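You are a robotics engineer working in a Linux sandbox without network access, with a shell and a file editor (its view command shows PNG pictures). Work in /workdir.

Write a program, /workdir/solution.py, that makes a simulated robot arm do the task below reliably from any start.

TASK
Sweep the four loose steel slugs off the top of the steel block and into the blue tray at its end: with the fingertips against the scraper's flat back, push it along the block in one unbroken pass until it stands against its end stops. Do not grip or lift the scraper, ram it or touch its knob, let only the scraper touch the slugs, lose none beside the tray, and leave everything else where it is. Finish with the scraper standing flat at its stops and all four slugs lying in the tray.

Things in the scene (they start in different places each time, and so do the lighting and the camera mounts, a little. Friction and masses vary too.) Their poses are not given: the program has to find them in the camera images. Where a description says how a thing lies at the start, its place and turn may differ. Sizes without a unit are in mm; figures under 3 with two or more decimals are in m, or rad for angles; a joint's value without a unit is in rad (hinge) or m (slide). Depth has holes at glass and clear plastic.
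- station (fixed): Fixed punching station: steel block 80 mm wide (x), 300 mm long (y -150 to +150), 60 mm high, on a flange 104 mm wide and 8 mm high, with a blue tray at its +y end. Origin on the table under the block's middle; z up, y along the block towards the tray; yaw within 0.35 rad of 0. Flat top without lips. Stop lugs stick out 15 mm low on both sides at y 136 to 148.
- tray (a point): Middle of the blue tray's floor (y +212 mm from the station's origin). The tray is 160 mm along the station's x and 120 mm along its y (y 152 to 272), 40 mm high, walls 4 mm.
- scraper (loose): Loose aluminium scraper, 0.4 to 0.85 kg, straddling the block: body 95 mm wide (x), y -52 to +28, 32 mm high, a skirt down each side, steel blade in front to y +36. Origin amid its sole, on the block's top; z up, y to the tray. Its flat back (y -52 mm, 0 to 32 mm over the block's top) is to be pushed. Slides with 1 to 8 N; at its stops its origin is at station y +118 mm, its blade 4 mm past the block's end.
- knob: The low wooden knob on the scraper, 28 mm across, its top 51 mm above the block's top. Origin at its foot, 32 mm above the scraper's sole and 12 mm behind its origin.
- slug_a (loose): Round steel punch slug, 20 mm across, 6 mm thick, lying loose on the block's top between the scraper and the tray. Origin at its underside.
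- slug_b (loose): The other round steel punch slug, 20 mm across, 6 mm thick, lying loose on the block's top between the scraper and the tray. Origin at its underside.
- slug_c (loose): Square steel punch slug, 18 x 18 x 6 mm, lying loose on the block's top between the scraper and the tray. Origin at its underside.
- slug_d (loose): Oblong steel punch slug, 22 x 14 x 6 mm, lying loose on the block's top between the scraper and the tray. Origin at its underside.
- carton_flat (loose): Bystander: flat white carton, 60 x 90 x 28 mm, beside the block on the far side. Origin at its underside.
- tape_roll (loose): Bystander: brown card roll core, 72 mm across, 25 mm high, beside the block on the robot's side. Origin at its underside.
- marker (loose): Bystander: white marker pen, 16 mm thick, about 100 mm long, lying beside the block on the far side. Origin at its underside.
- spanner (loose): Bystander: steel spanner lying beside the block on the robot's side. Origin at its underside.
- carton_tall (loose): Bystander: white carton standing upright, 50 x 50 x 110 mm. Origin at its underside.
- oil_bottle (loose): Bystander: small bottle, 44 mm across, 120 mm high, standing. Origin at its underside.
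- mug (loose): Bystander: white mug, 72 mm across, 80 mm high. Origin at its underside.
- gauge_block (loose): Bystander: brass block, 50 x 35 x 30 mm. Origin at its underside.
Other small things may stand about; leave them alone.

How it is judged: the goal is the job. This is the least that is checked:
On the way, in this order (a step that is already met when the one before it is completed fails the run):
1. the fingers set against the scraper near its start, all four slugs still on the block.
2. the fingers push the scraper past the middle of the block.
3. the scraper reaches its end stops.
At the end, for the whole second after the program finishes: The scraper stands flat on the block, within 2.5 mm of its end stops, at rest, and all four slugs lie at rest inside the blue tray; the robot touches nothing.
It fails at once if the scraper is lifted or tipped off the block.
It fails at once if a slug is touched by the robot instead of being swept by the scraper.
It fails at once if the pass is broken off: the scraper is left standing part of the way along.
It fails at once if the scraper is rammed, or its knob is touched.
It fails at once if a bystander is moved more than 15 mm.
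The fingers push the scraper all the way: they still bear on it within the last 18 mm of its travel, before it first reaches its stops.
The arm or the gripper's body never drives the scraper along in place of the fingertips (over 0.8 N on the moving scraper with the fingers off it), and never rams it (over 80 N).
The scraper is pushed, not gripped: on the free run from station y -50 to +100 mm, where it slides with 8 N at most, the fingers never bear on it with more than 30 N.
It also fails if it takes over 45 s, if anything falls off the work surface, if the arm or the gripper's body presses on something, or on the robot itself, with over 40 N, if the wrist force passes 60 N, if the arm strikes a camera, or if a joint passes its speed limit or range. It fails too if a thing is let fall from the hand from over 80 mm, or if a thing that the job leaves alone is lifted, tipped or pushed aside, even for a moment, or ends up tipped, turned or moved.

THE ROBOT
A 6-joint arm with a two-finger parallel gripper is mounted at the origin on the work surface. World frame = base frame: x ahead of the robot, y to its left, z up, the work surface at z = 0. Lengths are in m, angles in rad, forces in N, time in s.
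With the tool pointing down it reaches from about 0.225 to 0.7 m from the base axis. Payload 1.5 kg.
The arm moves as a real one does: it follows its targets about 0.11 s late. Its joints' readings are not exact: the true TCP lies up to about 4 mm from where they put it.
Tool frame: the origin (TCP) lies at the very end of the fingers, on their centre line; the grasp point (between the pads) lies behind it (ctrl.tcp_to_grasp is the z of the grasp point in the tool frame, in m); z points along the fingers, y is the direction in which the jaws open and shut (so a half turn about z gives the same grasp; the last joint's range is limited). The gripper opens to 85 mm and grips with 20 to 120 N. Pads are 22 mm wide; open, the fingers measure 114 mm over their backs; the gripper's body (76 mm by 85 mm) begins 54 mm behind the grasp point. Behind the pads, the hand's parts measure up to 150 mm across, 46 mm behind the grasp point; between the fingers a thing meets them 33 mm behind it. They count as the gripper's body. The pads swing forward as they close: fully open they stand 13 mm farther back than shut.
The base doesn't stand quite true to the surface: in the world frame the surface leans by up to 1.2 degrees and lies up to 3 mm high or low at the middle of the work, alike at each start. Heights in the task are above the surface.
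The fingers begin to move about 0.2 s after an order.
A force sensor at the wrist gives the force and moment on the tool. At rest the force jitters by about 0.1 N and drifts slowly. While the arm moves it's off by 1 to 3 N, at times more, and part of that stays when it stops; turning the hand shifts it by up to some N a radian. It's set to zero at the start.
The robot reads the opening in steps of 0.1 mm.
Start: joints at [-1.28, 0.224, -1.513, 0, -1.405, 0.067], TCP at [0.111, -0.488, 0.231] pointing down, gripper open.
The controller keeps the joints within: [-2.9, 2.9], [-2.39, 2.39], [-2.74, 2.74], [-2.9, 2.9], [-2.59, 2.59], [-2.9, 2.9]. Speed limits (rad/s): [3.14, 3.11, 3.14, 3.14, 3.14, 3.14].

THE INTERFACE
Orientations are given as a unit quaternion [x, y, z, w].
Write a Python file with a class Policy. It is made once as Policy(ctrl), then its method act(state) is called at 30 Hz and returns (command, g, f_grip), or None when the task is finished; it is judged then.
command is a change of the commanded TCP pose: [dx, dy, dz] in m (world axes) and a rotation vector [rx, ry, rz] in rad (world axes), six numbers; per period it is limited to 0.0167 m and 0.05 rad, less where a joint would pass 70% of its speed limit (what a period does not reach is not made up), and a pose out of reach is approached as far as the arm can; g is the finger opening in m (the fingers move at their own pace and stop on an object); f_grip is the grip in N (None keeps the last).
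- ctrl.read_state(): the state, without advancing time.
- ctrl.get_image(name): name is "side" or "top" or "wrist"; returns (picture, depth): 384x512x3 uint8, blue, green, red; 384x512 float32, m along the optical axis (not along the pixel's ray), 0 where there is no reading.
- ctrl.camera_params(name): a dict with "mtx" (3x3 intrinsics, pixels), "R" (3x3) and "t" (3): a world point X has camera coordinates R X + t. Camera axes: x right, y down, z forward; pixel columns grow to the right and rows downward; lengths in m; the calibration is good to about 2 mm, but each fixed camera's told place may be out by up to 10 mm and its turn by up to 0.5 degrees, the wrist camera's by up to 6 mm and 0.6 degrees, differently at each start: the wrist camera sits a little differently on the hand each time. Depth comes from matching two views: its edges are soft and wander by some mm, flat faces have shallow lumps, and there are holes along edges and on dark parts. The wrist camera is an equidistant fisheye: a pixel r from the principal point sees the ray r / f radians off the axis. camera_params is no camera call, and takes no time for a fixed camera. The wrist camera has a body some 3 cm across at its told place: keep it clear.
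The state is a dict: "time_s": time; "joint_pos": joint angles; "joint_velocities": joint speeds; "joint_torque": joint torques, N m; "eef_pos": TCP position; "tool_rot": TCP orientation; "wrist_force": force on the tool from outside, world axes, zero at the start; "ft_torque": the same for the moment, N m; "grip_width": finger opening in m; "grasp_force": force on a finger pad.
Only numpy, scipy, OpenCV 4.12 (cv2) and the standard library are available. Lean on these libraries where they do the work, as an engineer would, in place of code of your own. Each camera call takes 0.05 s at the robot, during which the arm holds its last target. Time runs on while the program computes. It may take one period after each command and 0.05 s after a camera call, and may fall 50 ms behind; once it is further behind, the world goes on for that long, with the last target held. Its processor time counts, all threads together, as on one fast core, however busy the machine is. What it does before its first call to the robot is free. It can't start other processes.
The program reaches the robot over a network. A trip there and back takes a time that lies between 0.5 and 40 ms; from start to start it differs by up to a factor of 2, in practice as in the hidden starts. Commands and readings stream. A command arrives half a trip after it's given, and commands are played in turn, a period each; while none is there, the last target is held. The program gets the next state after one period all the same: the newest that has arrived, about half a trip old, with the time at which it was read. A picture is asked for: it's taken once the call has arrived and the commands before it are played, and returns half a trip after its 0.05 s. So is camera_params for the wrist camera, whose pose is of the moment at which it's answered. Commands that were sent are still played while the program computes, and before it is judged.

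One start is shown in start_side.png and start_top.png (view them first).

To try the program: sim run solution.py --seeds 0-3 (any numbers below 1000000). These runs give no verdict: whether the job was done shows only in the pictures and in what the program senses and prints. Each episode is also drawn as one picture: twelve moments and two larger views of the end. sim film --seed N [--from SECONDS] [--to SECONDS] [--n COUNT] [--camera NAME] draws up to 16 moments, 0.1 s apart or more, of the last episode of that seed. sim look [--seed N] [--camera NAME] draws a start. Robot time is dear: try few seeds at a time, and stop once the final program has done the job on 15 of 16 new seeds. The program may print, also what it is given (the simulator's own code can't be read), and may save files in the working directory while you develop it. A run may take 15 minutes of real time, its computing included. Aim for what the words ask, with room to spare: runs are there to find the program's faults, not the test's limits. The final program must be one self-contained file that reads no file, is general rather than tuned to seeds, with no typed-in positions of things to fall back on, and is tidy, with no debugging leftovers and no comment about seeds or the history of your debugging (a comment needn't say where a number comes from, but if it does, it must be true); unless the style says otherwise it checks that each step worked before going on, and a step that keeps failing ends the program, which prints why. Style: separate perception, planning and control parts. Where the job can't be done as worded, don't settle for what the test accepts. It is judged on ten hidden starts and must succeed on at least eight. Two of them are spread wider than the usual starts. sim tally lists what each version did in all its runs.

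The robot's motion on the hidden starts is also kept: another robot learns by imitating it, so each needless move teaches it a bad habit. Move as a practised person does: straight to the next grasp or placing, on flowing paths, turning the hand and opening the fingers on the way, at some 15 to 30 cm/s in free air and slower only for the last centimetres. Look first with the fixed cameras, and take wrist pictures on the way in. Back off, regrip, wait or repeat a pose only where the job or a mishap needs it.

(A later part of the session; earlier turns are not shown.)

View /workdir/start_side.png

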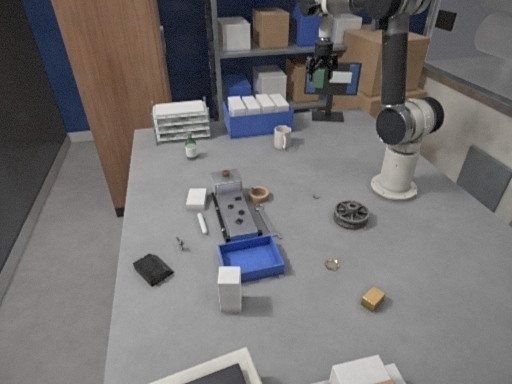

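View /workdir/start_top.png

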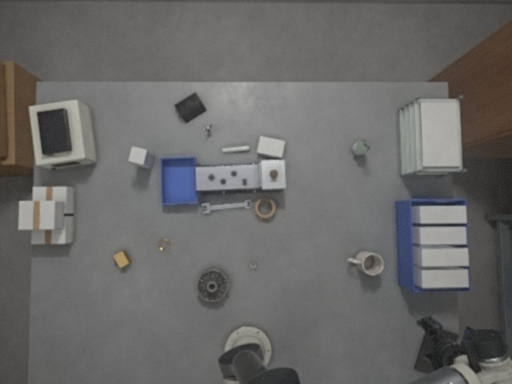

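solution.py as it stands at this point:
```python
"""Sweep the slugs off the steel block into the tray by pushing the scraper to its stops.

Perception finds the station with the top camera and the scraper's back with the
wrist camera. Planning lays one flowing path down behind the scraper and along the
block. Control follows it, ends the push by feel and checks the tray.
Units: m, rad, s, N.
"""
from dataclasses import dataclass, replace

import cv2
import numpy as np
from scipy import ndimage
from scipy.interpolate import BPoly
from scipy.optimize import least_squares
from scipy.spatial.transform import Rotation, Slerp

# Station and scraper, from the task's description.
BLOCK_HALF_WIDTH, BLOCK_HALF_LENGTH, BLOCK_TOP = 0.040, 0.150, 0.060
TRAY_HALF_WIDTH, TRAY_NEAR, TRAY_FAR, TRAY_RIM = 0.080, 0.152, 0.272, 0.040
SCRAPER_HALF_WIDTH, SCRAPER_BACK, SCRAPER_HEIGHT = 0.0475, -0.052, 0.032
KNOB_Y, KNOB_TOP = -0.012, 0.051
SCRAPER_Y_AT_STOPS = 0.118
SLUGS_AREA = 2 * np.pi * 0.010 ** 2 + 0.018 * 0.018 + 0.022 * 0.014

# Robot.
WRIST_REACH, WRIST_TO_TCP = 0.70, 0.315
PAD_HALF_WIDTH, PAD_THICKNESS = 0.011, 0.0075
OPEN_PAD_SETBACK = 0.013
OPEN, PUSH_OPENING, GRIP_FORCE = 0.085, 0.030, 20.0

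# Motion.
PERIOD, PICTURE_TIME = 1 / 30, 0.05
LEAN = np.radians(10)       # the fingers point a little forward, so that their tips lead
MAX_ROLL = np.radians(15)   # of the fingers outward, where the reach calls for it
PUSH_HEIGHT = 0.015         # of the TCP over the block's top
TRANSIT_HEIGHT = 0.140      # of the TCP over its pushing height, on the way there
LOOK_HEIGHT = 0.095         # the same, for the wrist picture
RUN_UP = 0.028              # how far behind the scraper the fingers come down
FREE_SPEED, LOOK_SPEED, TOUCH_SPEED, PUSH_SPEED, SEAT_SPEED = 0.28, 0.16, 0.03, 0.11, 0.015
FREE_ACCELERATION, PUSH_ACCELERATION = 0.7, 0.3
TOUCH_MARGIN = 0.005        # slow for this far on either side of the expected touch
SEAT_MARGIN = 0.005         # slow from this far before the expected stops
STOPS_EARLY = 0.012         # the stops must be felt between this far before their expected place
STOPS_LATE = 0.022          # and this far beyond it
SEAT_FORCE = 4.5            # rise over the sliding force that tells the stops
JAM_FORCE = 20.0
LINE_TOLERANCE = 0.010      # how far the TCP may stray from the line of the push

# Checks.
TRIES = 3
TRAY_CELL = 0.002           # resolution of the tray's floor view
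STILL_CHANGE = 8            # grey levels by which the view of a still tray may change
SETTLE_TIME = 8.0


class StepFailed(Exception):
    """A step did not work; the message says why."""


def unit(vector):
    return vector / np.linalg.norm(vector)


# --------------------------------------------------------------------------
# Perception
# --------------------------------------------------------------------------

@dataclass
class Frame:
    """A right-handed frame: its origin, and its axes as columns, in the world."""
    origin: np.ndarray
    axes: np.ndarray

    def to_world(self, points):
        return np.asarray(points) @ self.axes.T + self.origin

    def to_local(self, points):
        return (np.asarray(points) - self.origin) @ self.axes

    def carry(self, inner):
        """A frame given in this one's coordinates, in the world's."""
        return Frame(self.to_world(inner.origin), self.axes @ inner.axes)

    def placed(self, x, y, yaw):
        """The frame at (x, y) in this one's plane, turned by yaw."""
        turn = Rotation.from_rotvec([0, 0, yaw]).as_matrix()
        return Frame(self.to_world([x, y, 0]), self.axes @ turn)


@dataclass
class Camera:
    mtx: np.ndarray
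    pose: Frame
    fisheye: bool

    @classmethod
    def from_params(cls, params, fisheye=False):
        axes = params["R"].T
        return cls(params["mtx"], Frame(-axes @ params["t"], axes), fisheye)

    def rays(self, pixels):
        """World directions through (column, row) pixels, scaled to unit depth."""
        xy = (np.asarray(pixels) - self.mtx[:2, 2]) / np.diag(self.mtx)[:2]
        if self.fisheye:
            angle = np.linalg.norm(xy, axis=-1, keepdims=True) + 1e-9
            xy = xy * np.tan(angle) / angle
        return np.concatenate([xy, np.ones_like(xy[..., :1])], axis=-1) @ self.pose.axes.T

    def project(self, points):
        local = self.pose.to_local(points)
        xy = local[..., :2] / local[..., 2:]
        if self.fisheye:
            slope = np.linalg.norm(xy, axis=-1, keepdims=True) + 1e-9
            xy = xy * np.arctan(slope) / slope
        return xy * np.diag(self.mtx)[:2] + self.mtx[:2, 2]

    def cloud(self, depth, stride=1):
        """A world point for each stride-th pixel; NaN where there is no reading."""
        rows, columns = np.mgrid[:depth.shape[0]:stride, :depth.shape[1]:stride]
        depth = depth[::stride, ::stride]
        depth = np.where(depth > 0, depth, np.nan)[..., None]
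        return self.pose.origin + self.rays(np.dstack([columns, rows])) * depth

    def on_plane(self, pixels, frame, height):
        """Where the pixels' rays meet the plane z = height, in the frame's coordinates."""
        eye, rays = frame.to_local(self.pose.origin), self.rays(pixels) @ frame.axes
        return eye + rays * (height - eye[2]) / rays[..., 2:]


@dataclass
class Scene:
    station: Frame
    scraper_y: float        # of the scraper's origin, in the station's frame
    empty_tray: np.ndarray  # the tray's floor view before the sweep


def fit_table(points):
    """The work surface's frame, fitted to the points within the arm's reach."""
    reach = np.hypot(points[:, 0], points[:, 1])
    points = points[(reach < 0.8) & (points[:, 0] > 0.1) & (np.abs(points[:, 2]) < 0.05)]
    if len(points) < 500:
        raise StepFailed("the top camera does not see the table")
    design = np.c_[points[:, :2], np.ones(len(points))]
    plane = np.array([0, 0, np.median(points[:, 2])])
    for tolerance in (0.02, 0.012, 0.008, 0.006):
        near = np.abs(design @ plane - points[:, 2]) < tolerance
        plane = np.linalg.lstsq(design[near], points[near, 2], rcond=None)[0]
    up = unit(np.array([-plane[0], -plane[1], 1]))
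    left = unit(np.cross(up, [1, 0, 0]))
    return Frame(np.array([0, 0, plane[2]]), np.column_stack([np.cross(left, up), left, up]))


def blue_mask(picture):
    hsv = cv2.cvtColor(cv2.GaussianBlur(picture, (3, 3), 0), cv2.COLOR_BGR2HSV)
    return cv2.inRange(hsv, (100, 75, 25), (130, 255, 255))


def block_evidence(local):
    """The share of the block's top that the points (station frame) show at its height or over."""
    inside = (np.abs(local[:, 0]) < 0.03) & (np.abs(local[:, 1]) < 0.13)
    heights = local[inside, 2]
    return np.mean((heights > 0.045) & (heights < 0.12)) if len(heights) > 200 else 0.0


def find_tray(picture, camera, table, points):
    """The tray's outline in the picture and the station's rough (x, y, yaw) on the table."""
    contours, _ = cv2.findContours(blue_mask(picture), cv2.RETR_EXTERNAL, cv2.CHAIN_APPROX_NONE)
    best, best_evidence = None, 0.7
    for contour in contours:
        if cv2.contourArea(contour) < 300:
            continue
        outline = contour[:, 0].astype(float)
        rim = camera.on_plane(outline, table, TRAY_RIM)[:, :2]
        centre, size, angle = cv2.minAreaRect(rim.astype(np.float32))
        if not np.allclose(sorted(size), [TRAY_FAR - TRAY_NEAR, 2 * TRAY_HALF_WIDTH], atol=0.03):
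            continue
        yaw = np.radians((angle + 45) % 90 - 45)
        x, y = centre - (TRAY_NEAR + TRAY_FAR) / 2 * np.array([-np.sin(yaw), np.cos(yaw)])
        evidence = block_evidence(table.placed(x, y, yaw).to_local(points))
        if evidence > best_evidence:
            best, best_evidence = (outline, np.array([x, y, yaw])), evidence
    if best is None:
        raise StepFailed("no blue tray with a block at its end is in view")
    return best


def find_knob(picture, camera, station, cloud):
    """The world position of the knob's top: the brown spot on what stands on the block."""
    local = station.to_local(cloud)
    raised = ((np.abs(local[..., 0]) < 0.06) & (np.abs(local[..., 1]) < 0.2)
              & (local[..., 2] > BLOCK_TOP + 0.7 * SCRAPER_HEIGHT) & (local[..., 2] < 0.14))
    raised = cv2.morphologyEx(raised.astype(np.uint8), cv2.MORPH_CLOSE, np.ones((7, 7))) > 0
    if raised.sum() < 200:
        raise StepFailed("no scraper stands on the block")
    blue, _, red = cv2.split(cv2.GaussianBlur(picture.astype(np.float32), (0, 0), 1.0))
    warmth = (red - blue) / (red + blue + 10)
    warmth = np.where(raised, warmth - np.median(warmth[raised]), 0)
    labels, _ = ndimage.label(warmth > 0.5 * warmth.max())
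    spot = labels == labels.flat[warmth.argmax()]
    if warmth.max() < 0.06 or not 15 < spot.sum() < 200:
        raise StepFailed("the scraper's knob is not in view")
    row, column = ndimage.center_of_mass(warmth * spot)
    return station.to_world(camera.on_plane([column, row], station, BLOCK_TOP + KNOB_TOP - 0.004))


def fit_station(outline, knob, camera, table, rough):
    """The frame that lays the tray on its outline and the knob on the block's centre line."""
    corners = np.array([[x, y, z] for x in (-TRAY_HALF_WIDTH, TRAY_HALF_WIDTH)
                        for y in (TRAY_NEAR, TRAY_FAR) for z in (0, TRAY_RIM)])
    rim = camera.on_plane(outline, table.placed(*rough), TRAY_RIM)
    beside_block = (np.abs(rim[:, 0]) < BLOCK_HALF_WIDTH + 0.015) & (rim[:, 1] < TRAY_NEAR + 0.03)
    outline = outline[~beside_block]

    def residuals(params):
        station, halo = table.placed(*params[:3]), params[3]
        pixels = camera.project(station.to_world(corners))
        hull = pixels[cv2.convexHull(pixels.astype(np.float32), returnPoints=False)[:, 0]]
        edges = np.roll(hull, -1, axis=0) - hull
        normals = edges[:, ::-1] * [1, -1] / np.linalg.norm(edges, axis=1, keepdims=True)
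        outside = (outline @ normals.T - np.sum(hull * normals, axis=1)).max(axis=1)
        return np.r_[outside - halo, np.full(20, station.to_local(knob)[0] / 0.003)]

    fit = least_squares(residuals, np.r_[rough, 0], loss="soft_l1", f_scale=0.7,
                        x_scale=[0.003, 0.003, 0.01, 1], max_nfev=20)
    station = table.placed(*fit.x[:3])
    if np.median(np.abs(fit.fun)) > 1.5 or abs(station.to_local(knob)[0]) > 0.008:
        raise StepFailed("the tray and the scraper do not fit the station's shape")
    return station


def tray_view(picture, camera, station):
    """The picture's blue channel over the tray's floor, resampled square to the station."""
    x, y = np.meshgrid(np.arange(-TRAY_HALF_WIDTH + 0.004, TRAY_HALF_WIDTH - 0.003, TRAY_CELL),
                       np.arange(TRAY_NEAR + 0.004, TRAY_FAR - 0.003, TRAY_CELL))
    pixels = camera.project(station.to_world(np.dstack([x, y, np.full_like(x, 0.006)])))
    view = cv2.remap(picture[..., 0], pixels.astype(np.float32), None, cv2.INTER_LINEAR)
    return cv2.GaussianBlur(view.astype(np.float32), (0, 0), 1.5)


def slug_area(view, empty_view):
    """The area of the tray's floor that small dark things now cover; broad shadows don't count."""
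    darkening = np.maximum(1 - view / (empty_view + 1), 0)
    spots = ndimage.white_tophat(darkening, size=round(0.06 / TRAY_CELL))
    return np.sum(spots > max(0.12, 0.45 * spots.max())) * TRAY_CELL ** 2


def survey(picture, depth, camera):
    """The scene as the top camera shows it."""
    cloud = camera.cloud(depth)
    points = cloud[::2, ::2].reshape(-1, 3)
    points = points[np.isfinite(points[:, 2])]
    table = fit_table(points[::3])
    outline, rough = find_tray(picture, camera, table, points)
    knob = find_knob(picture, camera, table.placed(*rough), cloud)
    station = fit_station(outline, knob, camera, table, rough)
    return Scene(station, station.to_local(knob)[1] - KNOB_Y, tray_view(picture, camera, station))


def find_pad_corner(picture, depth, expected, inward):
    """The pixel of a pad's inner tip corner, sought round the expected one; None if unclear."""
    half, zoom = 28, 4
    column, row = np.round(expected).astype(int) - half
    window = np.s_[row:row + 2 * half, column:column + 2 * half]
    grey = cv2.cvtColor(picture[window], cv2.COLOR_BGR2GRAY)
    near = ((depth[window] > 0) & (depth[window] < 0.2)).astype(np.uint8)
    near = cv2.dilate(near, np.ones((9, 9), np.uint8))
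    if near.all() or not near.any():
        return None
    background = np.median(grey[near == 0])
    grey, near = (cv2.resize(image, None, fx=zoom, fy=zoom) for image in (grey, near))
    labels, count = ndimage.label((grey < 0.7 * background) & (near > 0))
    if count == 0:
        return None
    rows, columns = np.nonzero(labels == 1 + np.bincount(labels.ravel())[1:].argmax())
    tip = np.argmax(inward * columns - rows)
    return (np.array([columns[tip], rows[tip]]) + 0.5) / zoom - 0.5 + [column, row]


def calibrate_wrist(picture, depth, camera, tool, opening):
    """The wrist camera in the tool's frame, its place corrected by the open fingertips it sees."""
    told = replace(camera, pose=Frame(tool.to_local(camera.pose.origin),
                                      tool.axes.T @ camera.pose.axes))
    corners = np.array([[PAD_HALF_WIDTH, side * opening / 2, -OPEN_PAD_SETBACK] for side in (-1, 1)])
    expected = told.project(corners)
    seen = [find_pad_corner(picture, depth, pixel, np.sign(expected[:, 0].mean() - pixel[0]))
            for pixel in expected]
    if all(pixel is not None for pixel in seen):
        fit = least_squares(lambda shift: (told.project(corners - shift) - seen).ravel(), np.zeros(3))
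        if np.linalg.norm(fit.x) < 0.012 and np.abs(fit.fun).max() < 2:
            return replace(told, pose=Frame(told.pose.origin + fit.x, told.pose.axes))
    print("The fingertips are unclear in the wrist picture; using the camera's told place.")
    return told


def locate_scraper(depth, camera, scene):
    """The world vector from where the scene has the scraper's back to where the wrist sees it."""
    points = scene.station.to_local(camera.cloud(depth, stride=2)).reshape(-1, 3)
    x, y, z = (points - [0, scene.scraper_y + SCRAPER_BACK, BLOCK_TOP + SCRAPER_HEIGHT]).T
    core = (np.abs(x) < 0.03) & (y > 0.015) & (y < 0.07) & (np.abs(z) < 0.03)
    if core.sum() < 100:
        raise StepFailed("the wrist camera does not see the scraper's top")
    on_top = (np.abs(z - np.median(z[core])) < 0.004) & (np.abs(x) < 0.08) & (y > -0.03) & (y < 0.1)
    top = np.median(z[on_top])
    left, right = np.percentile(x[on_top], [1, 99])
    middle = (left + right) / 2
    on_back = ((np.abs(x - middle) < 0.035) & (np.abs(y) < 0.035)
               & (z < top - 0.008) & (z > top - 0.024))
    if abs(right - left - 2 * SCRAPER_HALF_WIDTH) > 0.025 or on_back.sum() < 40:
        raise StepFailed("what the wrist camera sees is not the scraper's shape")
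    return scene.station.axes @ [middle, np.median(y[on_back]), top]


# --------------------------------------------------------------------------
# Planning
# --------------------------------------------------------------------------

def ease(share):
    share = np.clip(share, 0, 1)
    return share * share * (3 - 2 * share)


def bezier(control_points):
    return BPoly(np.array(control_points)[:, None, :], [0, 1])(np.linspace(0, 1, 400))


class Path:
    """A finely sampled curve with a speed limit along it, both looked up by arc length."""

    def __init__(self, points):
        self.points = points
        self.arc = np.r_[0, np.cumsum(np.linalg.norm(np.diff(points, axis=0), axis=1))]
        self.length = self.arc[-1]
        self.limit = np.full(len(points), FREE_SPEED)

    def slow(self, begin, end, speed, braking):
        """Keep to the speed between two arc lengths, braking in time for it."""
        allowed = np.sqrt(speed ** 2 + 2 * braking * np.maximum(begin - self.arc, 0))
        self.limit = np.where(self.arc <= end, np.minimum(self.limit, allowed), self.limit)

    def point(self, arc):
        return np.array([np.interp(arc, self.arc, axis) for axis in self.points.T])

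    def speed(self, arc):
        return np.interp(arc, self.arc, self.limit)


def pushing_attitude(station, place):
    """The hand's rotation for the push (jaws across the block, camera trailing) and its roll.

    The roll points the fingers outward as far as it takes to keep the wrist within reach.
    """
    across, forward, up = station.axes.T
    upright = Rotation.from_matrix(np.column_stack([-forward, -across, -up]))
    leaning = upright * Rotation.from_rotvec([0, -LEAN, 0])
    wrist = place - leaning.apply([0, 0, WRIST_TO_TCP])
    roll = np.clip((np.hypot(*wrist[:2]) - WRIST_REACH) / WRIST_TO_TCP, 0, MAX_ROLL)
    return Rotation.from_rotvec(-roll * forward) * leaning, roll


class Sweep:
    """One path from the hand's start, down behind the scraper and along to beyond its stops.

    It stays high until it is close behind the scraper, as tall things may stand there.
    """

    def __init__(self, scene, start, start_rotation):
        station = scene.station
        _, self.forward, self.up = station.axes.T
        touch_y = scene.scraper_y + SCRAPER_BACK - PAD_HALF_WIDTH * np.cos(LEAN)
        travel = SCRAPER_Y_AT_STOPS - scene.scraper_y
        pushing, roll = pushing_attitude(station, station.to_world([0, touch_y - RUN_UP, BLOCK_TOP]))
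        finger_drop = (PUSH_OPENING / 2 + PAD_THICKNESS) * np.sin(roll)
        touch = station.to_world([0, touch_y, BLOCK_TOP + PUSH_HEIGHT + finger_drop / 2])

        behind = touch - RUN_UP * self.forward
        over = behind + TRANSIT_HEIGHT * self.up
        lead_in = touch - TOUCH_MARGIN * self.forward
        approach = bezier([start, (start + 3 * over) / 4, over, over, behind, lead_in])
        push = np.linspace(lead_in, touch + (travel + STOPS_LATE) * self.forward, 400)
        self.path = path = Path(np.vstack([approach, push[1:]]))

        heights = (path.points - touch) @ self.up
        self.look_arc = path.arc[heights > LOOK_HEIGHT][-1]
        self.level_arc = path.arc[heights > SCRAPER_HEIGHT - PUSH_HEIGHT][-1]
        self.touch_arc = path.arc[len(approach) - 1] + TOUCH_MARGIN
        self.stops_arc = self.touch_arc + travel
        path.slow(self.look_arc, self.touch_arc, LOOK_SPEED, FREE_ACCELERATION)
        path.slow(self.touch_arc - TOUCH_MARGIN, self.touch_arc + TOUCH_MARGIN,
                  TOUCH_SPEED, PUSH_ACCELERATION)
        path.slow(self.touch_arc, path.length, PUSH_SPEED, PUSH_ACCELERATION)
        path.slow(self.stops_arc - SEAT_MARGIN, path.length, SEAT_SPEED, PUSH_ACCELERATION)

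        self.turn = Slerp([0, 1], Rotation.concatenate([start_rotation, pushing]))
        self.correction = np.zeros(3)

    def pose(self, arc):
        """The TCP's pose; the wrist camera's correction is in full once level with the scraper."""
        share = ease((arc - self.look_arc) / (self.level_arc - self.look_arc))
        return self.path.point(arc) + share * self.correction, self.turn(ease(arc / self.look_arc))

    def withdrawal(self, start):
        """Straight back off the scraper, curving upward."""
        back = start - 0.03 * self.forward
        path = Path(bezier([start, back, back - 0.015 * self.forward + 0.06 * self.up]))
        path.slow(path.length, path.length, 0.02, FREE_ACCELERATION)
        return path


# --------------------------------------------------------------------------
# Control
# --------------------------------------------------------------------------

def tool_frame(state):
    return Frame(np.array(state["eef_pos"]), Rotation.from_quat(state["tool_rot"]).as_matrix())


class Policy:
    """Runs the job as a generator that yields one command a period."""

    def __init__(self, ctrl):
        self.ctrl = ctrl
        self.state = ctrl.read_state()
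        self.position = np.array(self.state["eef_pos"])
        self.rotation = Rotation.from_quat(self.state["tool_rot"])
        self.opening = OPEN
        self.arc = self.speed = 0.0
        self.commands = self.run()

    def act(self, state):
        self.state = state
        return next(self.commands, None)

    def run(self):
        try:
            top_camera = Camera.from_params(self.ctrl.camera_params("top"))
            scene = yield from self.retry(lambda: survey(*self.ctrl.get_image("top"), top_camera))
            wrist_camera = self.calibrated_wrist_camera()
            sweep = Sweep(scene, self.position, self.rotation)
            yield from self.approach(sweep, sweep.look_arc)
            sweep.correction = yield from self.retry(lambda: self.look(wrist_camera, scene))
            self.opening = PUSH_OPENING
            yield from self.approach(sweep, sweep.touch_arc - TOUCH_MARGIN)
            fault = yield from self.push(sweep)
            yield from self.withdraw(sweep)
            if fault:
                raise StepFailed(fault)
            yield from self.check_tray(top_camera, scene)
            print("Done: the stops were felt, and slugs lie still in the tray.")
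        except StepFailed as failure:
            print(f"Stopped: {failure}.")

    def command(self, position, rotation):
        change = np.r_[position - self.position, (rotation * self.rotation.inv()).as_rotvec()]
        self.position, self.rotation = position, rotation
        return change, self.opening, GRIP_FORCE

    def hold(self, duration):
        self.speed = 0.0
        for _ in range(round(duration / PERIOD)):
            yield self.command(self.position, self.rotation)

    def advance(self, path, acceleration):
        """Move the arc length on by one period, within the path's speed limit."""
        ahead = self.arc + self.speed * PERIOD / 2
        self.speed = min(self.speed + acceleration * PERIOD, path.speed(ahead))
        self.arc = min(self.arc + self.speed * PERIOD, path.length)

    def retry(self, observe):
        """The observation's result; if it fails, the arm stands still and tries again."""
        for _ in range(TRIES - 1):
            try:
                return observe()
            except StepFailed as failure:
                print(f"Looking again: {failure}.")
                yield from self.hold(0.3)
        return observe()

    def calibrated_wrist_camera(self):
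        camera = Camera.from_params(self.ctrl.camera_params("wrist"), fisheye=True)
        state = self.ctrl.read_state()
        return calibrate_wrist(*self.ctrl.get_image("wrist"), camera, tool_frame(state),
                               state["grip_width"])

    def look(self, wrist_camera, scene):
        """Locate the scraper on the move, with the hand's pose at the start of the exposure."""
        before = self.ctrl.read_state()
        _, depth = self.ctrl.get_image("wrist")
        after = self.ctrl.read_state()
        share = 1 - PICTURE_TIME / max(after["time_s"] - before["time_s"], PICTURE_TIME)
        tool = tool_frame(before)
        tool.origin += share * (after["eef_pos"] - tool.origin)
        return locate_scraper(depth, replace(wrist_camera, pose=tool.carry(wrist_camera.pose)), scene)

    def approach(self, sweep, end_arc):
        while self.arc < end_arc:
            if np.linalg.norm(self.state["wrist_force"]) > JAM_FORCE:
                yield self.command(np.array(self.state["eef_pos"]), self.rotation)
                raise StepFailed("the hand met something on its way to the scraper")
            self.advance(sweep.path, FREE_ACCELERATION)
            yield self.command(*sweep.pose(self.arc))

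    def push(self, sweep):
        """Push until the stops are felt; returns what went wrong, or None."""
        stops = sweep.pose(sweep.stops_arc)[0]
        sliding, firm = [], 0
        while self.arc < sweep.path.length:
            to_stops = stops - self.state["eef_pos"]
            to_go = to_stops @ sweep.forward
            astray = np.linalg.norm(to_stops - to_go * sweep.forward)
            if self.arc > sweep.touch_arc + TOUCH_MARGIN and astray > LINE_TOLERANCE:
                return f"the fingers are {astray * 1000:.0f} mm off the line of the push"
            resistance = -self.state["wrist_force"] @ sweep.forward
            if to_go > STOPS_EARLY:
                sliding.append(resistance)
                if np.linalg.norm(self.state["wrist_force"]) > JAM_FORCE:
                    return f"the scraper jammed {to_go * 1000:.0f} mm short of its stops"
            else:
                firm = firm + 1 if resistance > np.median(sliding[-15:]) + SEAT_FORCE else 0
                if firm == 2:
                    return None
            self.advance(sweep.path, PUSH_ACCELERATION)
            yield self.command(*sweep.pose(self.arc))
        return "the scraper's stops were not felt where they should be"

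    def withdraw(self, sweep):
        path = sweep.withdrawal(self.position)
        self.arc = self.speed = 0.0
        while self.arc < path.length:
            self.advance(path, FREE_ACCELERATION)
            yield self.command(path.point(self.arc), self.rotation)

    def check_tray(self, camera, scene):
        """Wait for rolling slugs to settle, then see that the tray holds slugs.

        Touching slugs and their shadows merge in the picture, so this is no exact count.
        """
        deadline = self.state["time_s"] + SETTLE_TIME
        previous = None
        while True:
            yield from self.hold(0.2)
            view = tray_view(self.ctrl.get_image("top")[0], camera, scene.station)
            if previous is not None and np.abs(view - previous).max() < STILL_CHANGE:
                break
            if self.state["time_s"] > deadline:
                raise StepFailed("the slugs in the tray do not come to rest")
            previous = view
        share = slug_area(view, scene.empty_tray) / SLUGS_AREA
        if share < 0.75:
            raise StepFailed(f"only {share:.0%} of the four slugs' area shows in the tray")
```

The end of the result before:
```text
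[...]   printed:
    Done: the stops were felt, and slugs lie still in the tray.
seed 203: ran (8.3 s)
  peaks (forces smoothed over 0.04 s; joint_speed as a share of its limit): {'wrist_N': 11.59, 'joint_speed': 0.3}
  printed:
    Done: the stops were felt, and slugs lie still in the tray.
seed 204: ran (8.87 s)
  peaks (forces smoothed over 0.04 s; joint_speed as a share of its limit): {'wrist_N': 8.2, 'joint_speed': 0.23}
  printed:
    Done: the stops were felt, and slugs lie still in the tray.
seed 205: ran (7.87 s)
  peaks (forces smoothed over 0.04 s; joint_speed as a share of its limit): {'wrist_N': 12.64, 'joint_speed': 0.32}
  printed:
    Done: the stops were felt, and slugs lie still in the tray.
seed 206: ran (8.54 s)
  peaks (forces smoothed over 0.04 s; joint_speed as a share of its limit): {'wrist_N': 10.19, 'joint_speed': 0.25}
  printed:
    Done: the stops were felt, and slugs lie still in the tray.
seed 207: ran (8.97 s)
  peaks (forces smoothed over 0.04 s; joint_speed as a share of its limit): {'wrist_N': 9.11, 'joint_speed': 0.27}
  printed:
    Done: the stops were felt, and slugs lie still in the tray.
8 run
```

```bash
cd /workdir; cat > m.py <<'E'
import cv2,glob,sys,os,numpy as np
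from solution import blue_mask
T=[]
for s in range(int(sys.argv[1]),int(sys.argv[2])+1):
    f=max(glob.glob(f'pics/film_*_{s}.png'),key=os.path.getmtime); im=cv2.imread(f); top=im[675:,600:]
    m=blue_mask(top); m[:,420:]=0; n,l,st,c=cv2.connectedComponentsWithStats(m); k=1+st[1:,4].argmax(); u,v=c[k].astype(int)
    t=cv2.resize(top[v-45:v+45,u-40:u+80],None,fx=4,fy=4,interpolation=cv2.INTER_CUBIC); t=(255*(t/255.)**.75).astype(np.uint8)
    cv2.putText(t,str(s),(5,20),0,.7,(0,255,255),2); T.append(t)
cv2.imwrite('a.png',np.vstack([np.hstack(T[i:i+4]) for i in range(0,len(T),4)]))
E
python3 m.py 200 207
```

View /workdir/a.png

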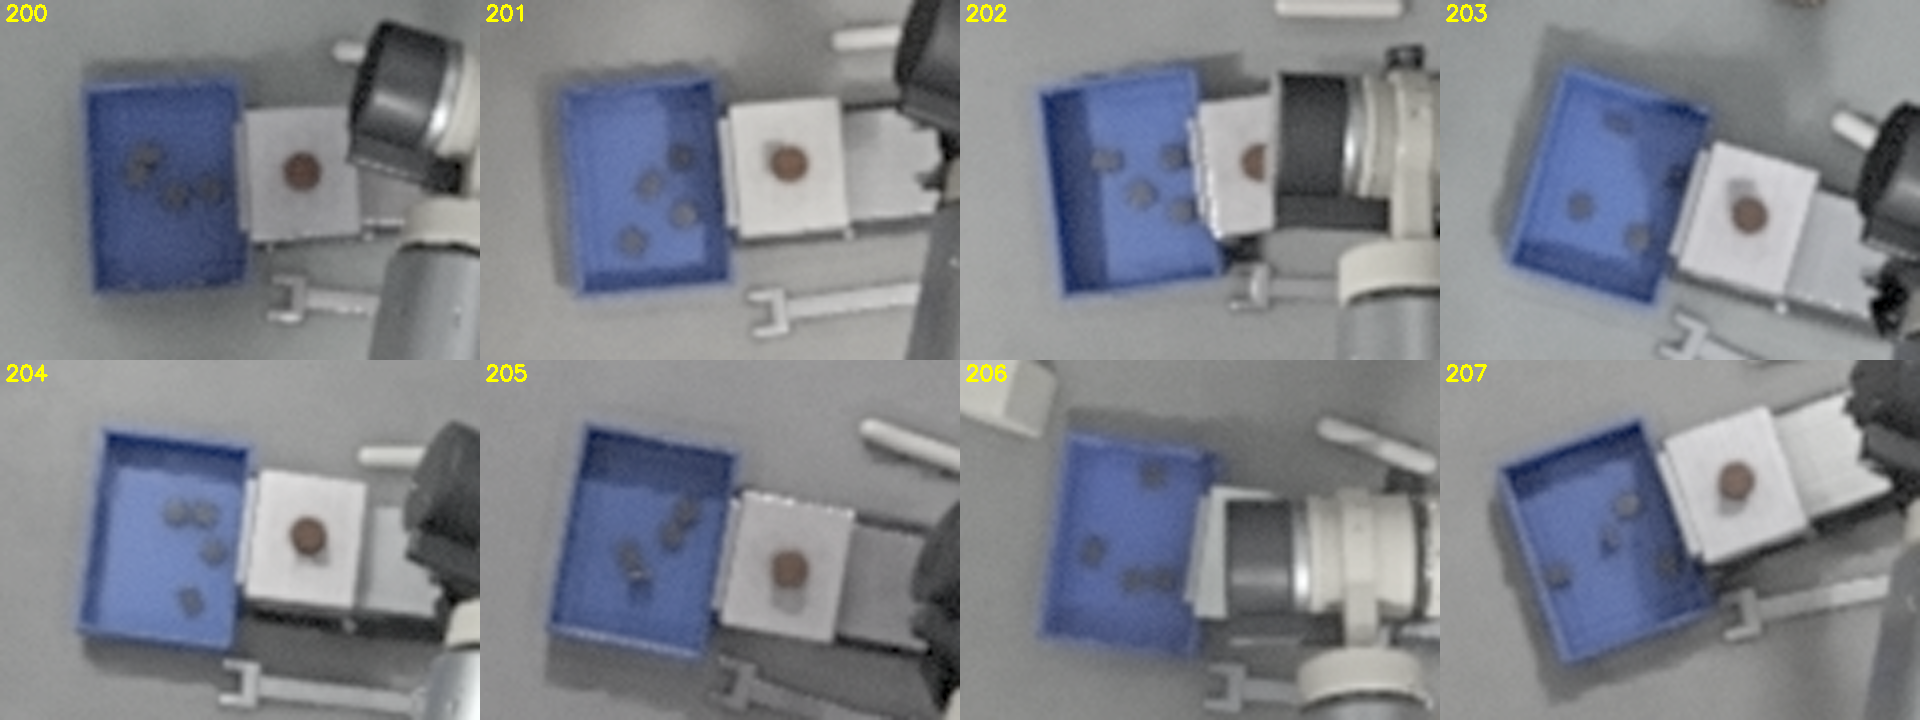

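```bash
cd /workdir; sed -i 's/^BLOCK_HALF_WIDTH, BLOCK_HALF_LENGTH, BLOCK_TOP = 0.040, 0.150, 0.060/BLOCK_HALF_WIDTH, BLOCK_TOP = 0.040, 0.060/' solution.py; grep -c HALF_LENGTH solution.py; sim run solution.py --seeds 208-215 | grep -v -e drawn -e printed; python3 m.py 208 215
sim film --seed 203 --from 7.2 --to 8.2 --n 2 --camera side
python3 - <<'E'
import pickle,glob,cv2,numpy as np
fs=sorted(glob.glob('data/r_*'));T=[]
for f in (fs[0],fs[-3],fs[-4],fs[-5]):
    d=pickle.load(open(f,'rb'));a=d['im'][0][1][0];b=d['end']['top'][0][0]
    g=lambda i:cv2.cvtColor(i,cv2.COLOR_BGR2GRAY)
    T.append(cv2.resize(np.dstack([g(b),g(b),g(a)])[80:300,100:420],None,fx=2.5,fy=2.5))
cv2.imwrite('b.png',np.vstack([np.hstack(T[:2]),np.hstack(T[2:])]))
E
```

View /workdir/a.png

View /workdir/b.png

```text
0
seed 208: ran (8.2 s)
  peaks (forces smoothed over 0.04 s; joint_speed as a share of its limit): {'wrist_N': 11.57, 'joint_speed': 0.24}
    Done: the stops were felt, and slugs lie still in the tray.
seed 209: ran (8.57 s)
  peaks (forces smoothed over 0.04 s; joint_speed as a share of its limit): {'wrist_N': 12.18, 'joint_speed': 0.19}
    Done: the stops were felt, and slugs lie still in the tray.
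seed 210: ran (8.4 s)
  peaks (forces smoothed over 0.04 s; joint_speed as a share of its limit): {'wrist_N': 12.95, 'joint_speed': 0.19}
    Done: the stops were felt, and slugs lie still in the tray.
seed 211: ran (8.71 s)
  peaks (forces smoothed over 0.04 s; joint_speed as a share of its limit): {'wrist_N': 11.65, 'joint_speed': 0.23}
    Done: the stops were felt, and slugs lie still in the tray.
seed 212: ran (9.33 s)
  peaks (forces smoothed over 0.04 s; joint_speed as a share of its limit): {'wrist_N': 8.89, 'joint_speed': 0.24}
    Done: the stops were felt, and slugs lie still in the tray.
seed 213: ran (8.83 s)
  peaks (forces smoothed over 0.04 s; joint_speed as a share of its limit): {'wrist_N': 12.3, 'joint_speed': 0.2}
    Done: the stops were felt, and slugs lie still in the tray.
seed 214: ran (8.69 s)
  peaks (forces smoothed over 0.04 s; joint_speed as a share of its limit): {'wrist_N': 12.09, 'joint_speed': 0.22}
    Done: the stops were felt, and slugs lie still in the tray.
seed 215: ran (8.61 s)
  peaks (forces smoothed over 0.04 s; joint_speed as a share of its limit): {'wrist_N': 10.71, 'joint_speed': 0.2}
    Done: the stops were felt, and slugs lie still in the tray.
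8 run
picture: /workdir/pics/part_1_203.png
Traceback (most recent call last):
  File "/workdir/m.py", line 7, in <module>
    t=cv2.resize(top[v-45:v+45,u-40:u+80],None,fx=4,fy=4,interpolation=cv2.INTER_CUBIC); t=(255*(t/255.)**.75).astype(np.uint8)
cv2.error: OpenCV(4.12.0) /io/opencv/modules/imgproc/src/resize.cpp:4208: error: (-215:Assertion failed) !ssize.empty() in function 'resize'
```

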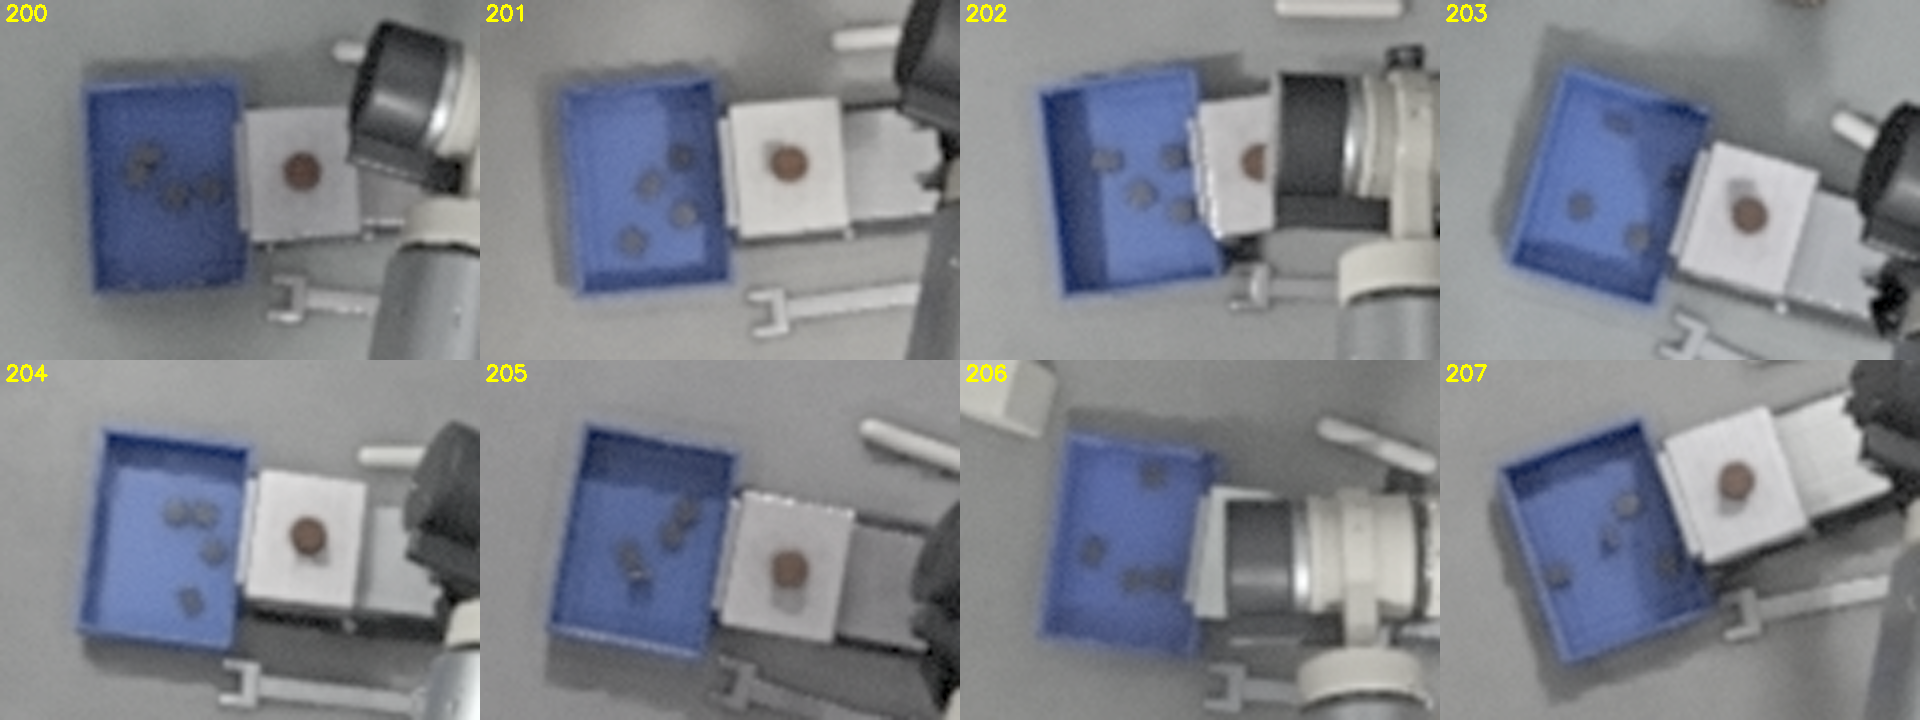

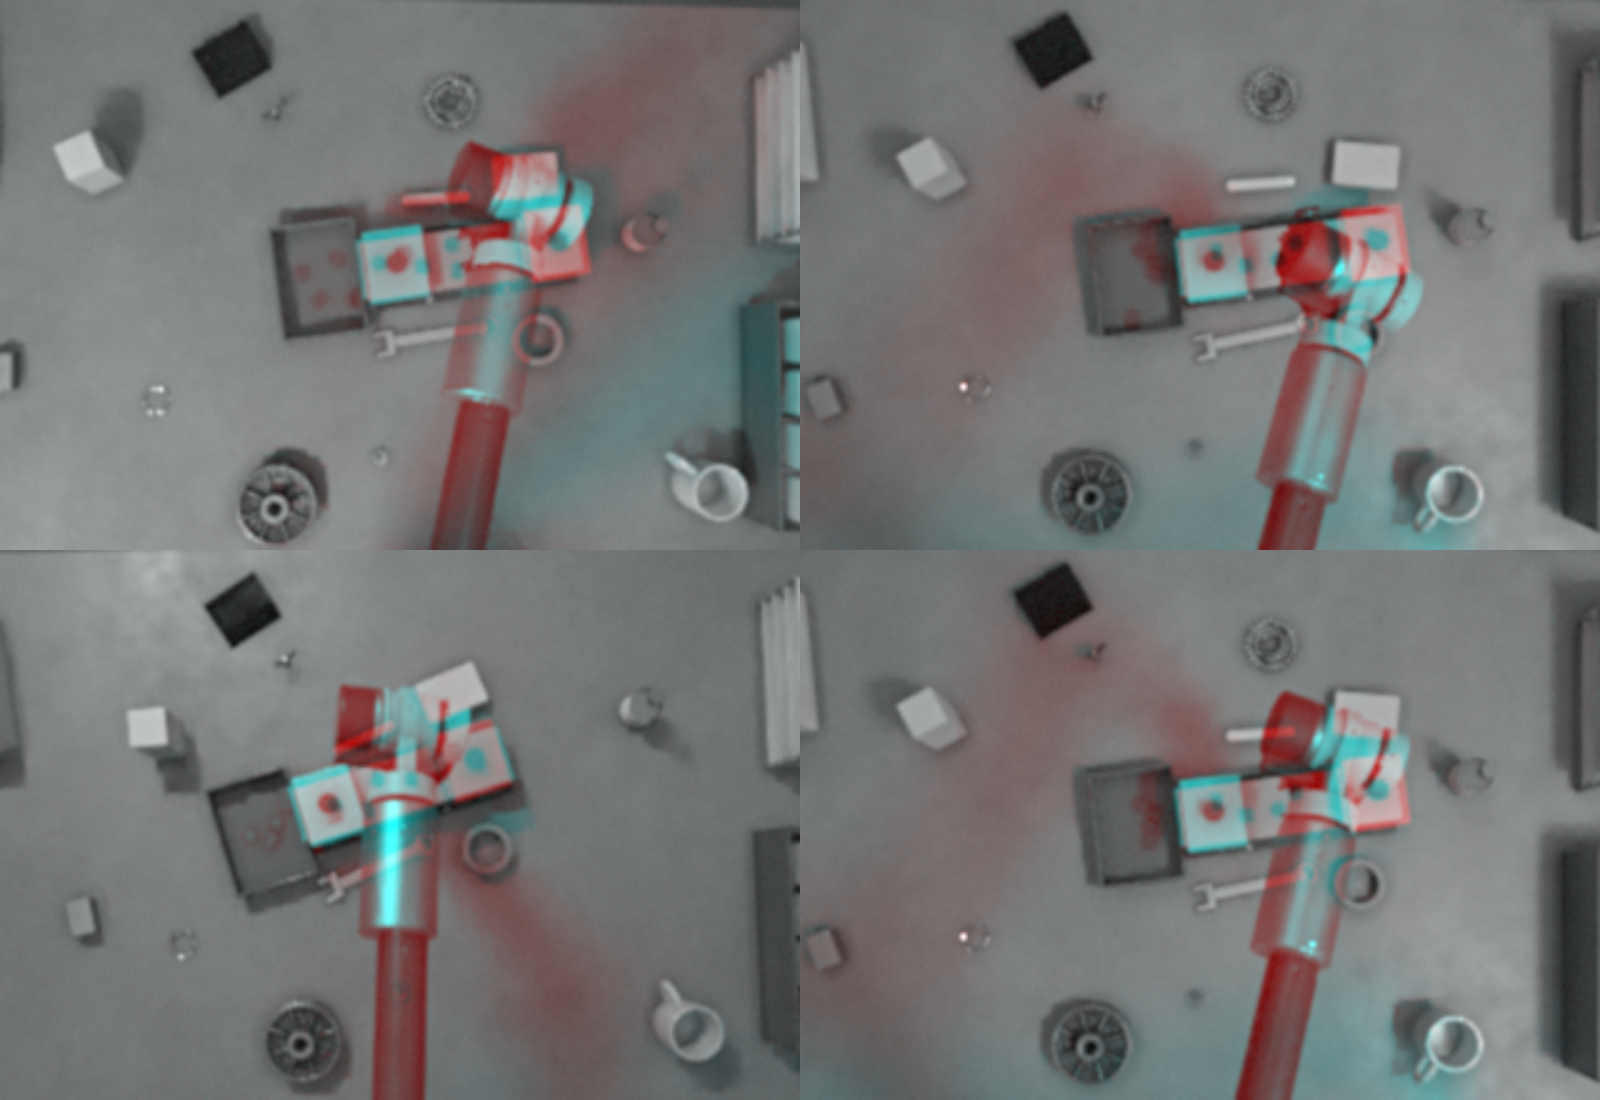

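```bash
cd /workdir; sed -i 's/m\[:,420:\]=0;/m[:,420:]=0; m[:100]=0; m[350:]=0; m[:,:100]=0;/' m.py; python3 m.py 208 215; sim tally
```

View /workdir/a.png

View /workdir/pics/part_1_203.png

```text
version 1, probe.py: 6 runs, on seeds 0-5; peak wrist force 0 N, highest fall 0 mm, largest shift of a thing to be left alone 0 mm
version 2, probe2.py: 3 runs, on seeds 0-2; peak wrist force 11 N, highest fall 32 mm, largest shift of a thing to be left alone 0 mm
version 3, dbg.py: 4 runs, on seeds 1-4; peak wrist force 14 N, highest fall 35 mm, largest shift of a thing to be left alone 0 mm
version 4, dbg.py: 6 runs, on seeds 100-105; peak wrist force 15 N, highest fall 32 mm, largest shift of a thing to be left alone 0 mm
version 5, dbg_roll.py: 2 runs, on seeds 103-104; peak wrist force 8 N, highest fall 33 mm, largest shift of a thing to be left alone 0 mm
version 6, dbg.py: 1 runs, on seeds 103; peak wrist force 9 N, highest fall 31 mm, largest shift of a thing to be left alone 0 mm
version 7, solution.py: 8 runs, on seeds 200-207; peak wrist force 13 N, highest fall 34 mm, largest shift of a thing to be left alone 0 mm
version 8, solution.py as it stands: 8 runs, on seeds 208-215; peak wrist force 13 N, highest fall 32 mm, largest shift of a thing to be left alone 0 mm
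```

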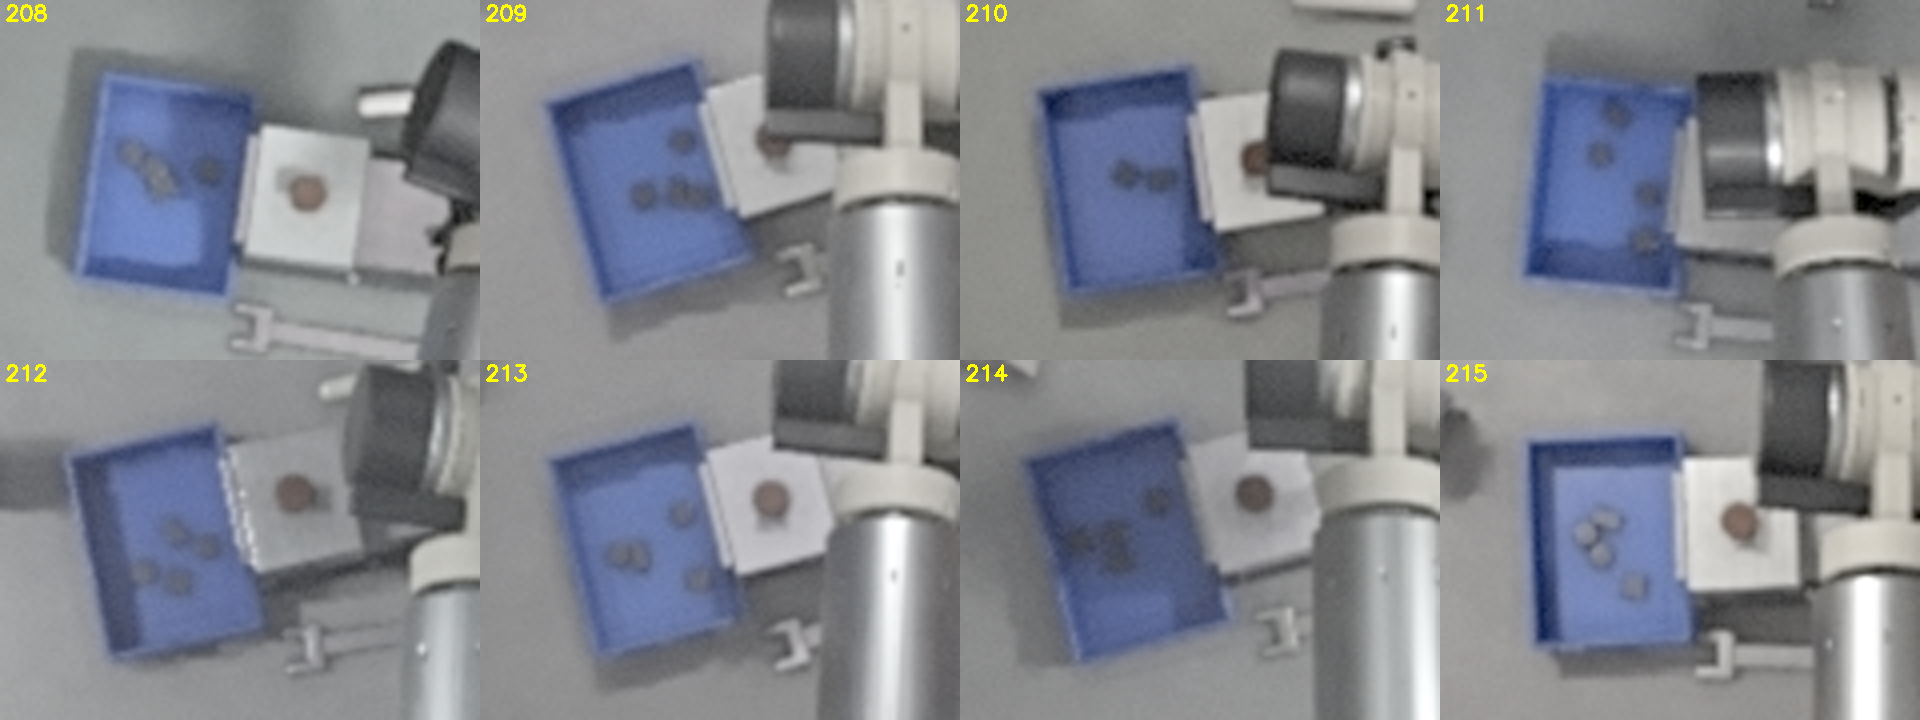

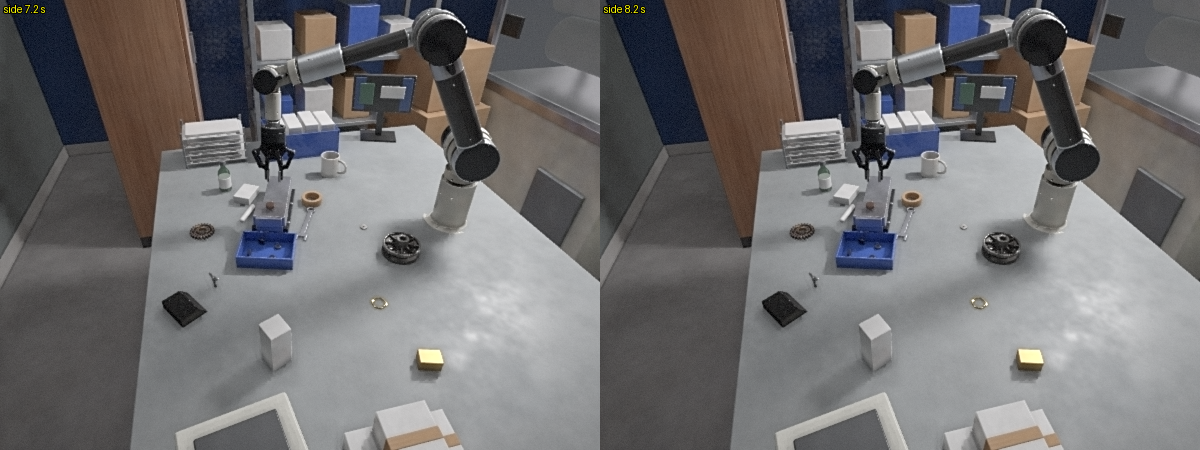

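```bash
cd /workdir; for s in 210 203 208; do sim film --seed $s --from 7.3 --to 8.1 --n 2 --camera side; done; sim film --seed 210 --from 4.4 --to 6.6 --n 12 --camera side; ls -t pics | head -5
```

```text
picture: /workdir/pics/part_2_210.png
picture: /workdir/pics/part_3_203.png
picture: /workdir/pics/part_4_208.png
picture: /workdir/pics/part_5_210.png
part_5_210.png
part_4_208.png
part_3_203.png
part_2_210.png
part_1_203.png
```

```bash
cd /workdir; python3 - <<'E'
import cv2,numpy as np
from solution import blue_mask
T=[]
for f in ('part_2_210','part_3_203','part_4_208'):
    im=cv2.imread(f'pics/{f}.png')[:,600:]; m=blue_mask(im); m[:190]=0; m[:,:160]=0
    n,l,st,c=cv2.connectedComponentsWithStats(m); u,v=c[1+st[1:,4].argmax()].astype(int)
    t=cv2.resize(im[v-45:v+35,u-50:u+50],None,fx=6,fy=6,interpolation=cv2.INTER_CUBIC); T.append((255*(t/255.)**.65).astype(np.uint8))
cv2.imwrite('a.png',np.hstack(T))
E
```

View /workdir/a.png

View /workdir/pics/part_5_210.png

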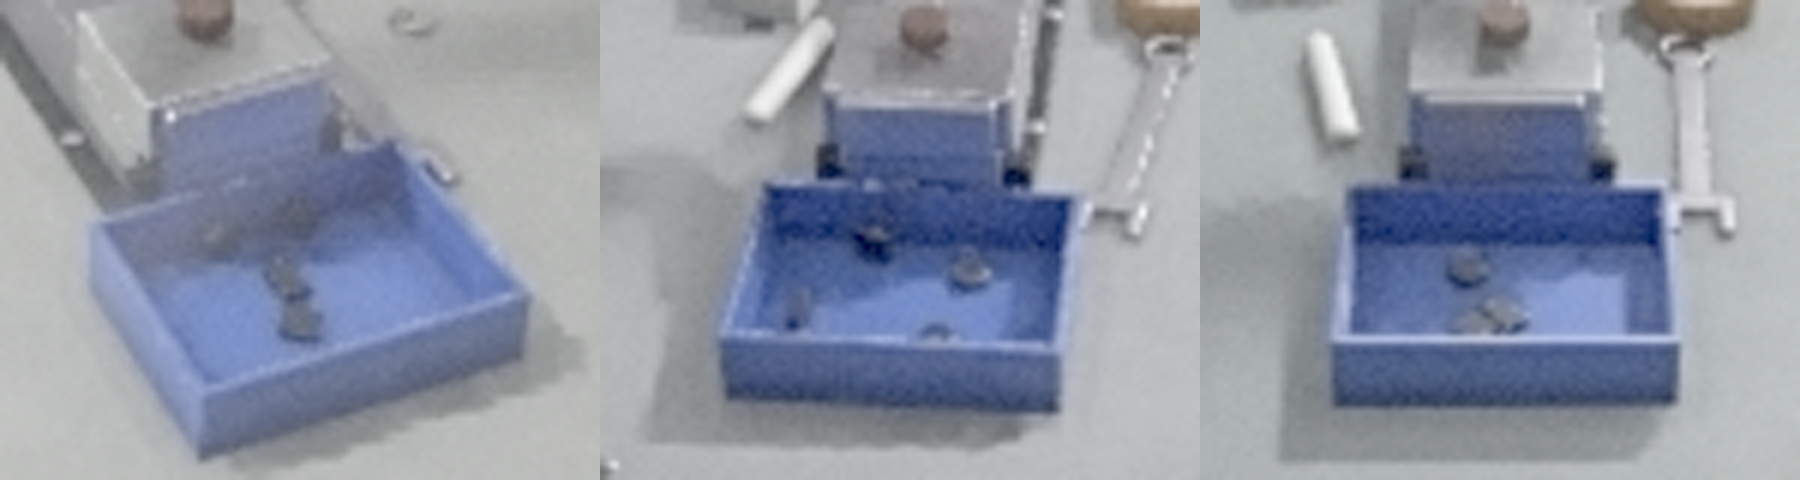

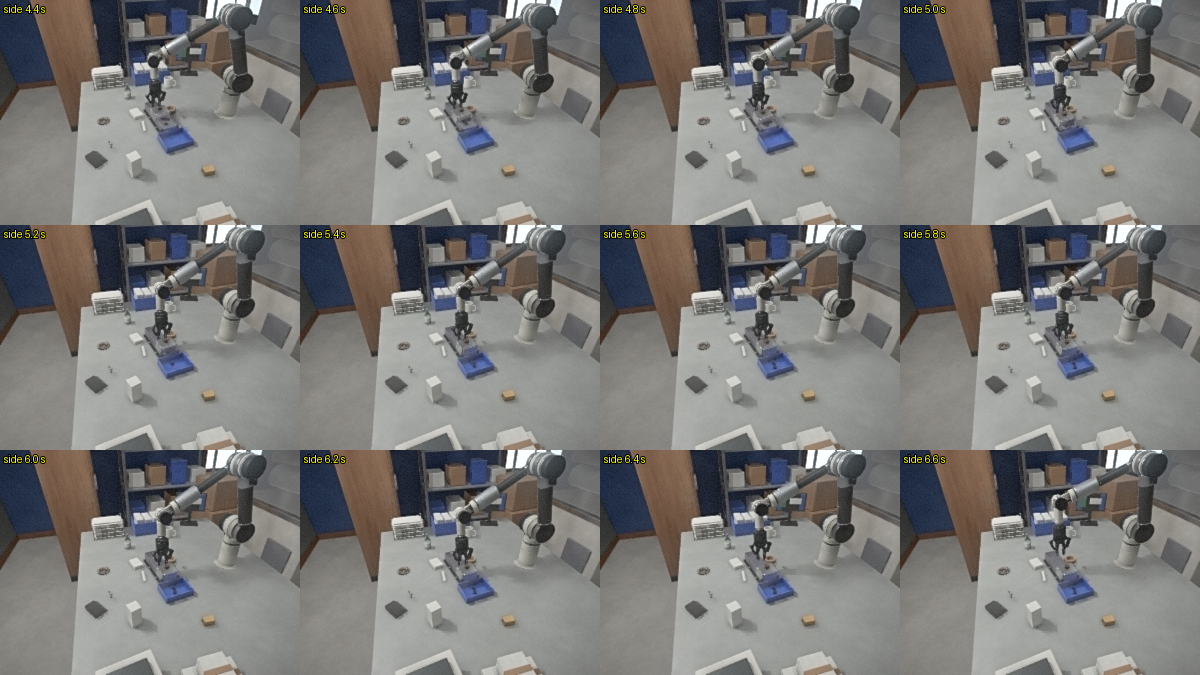

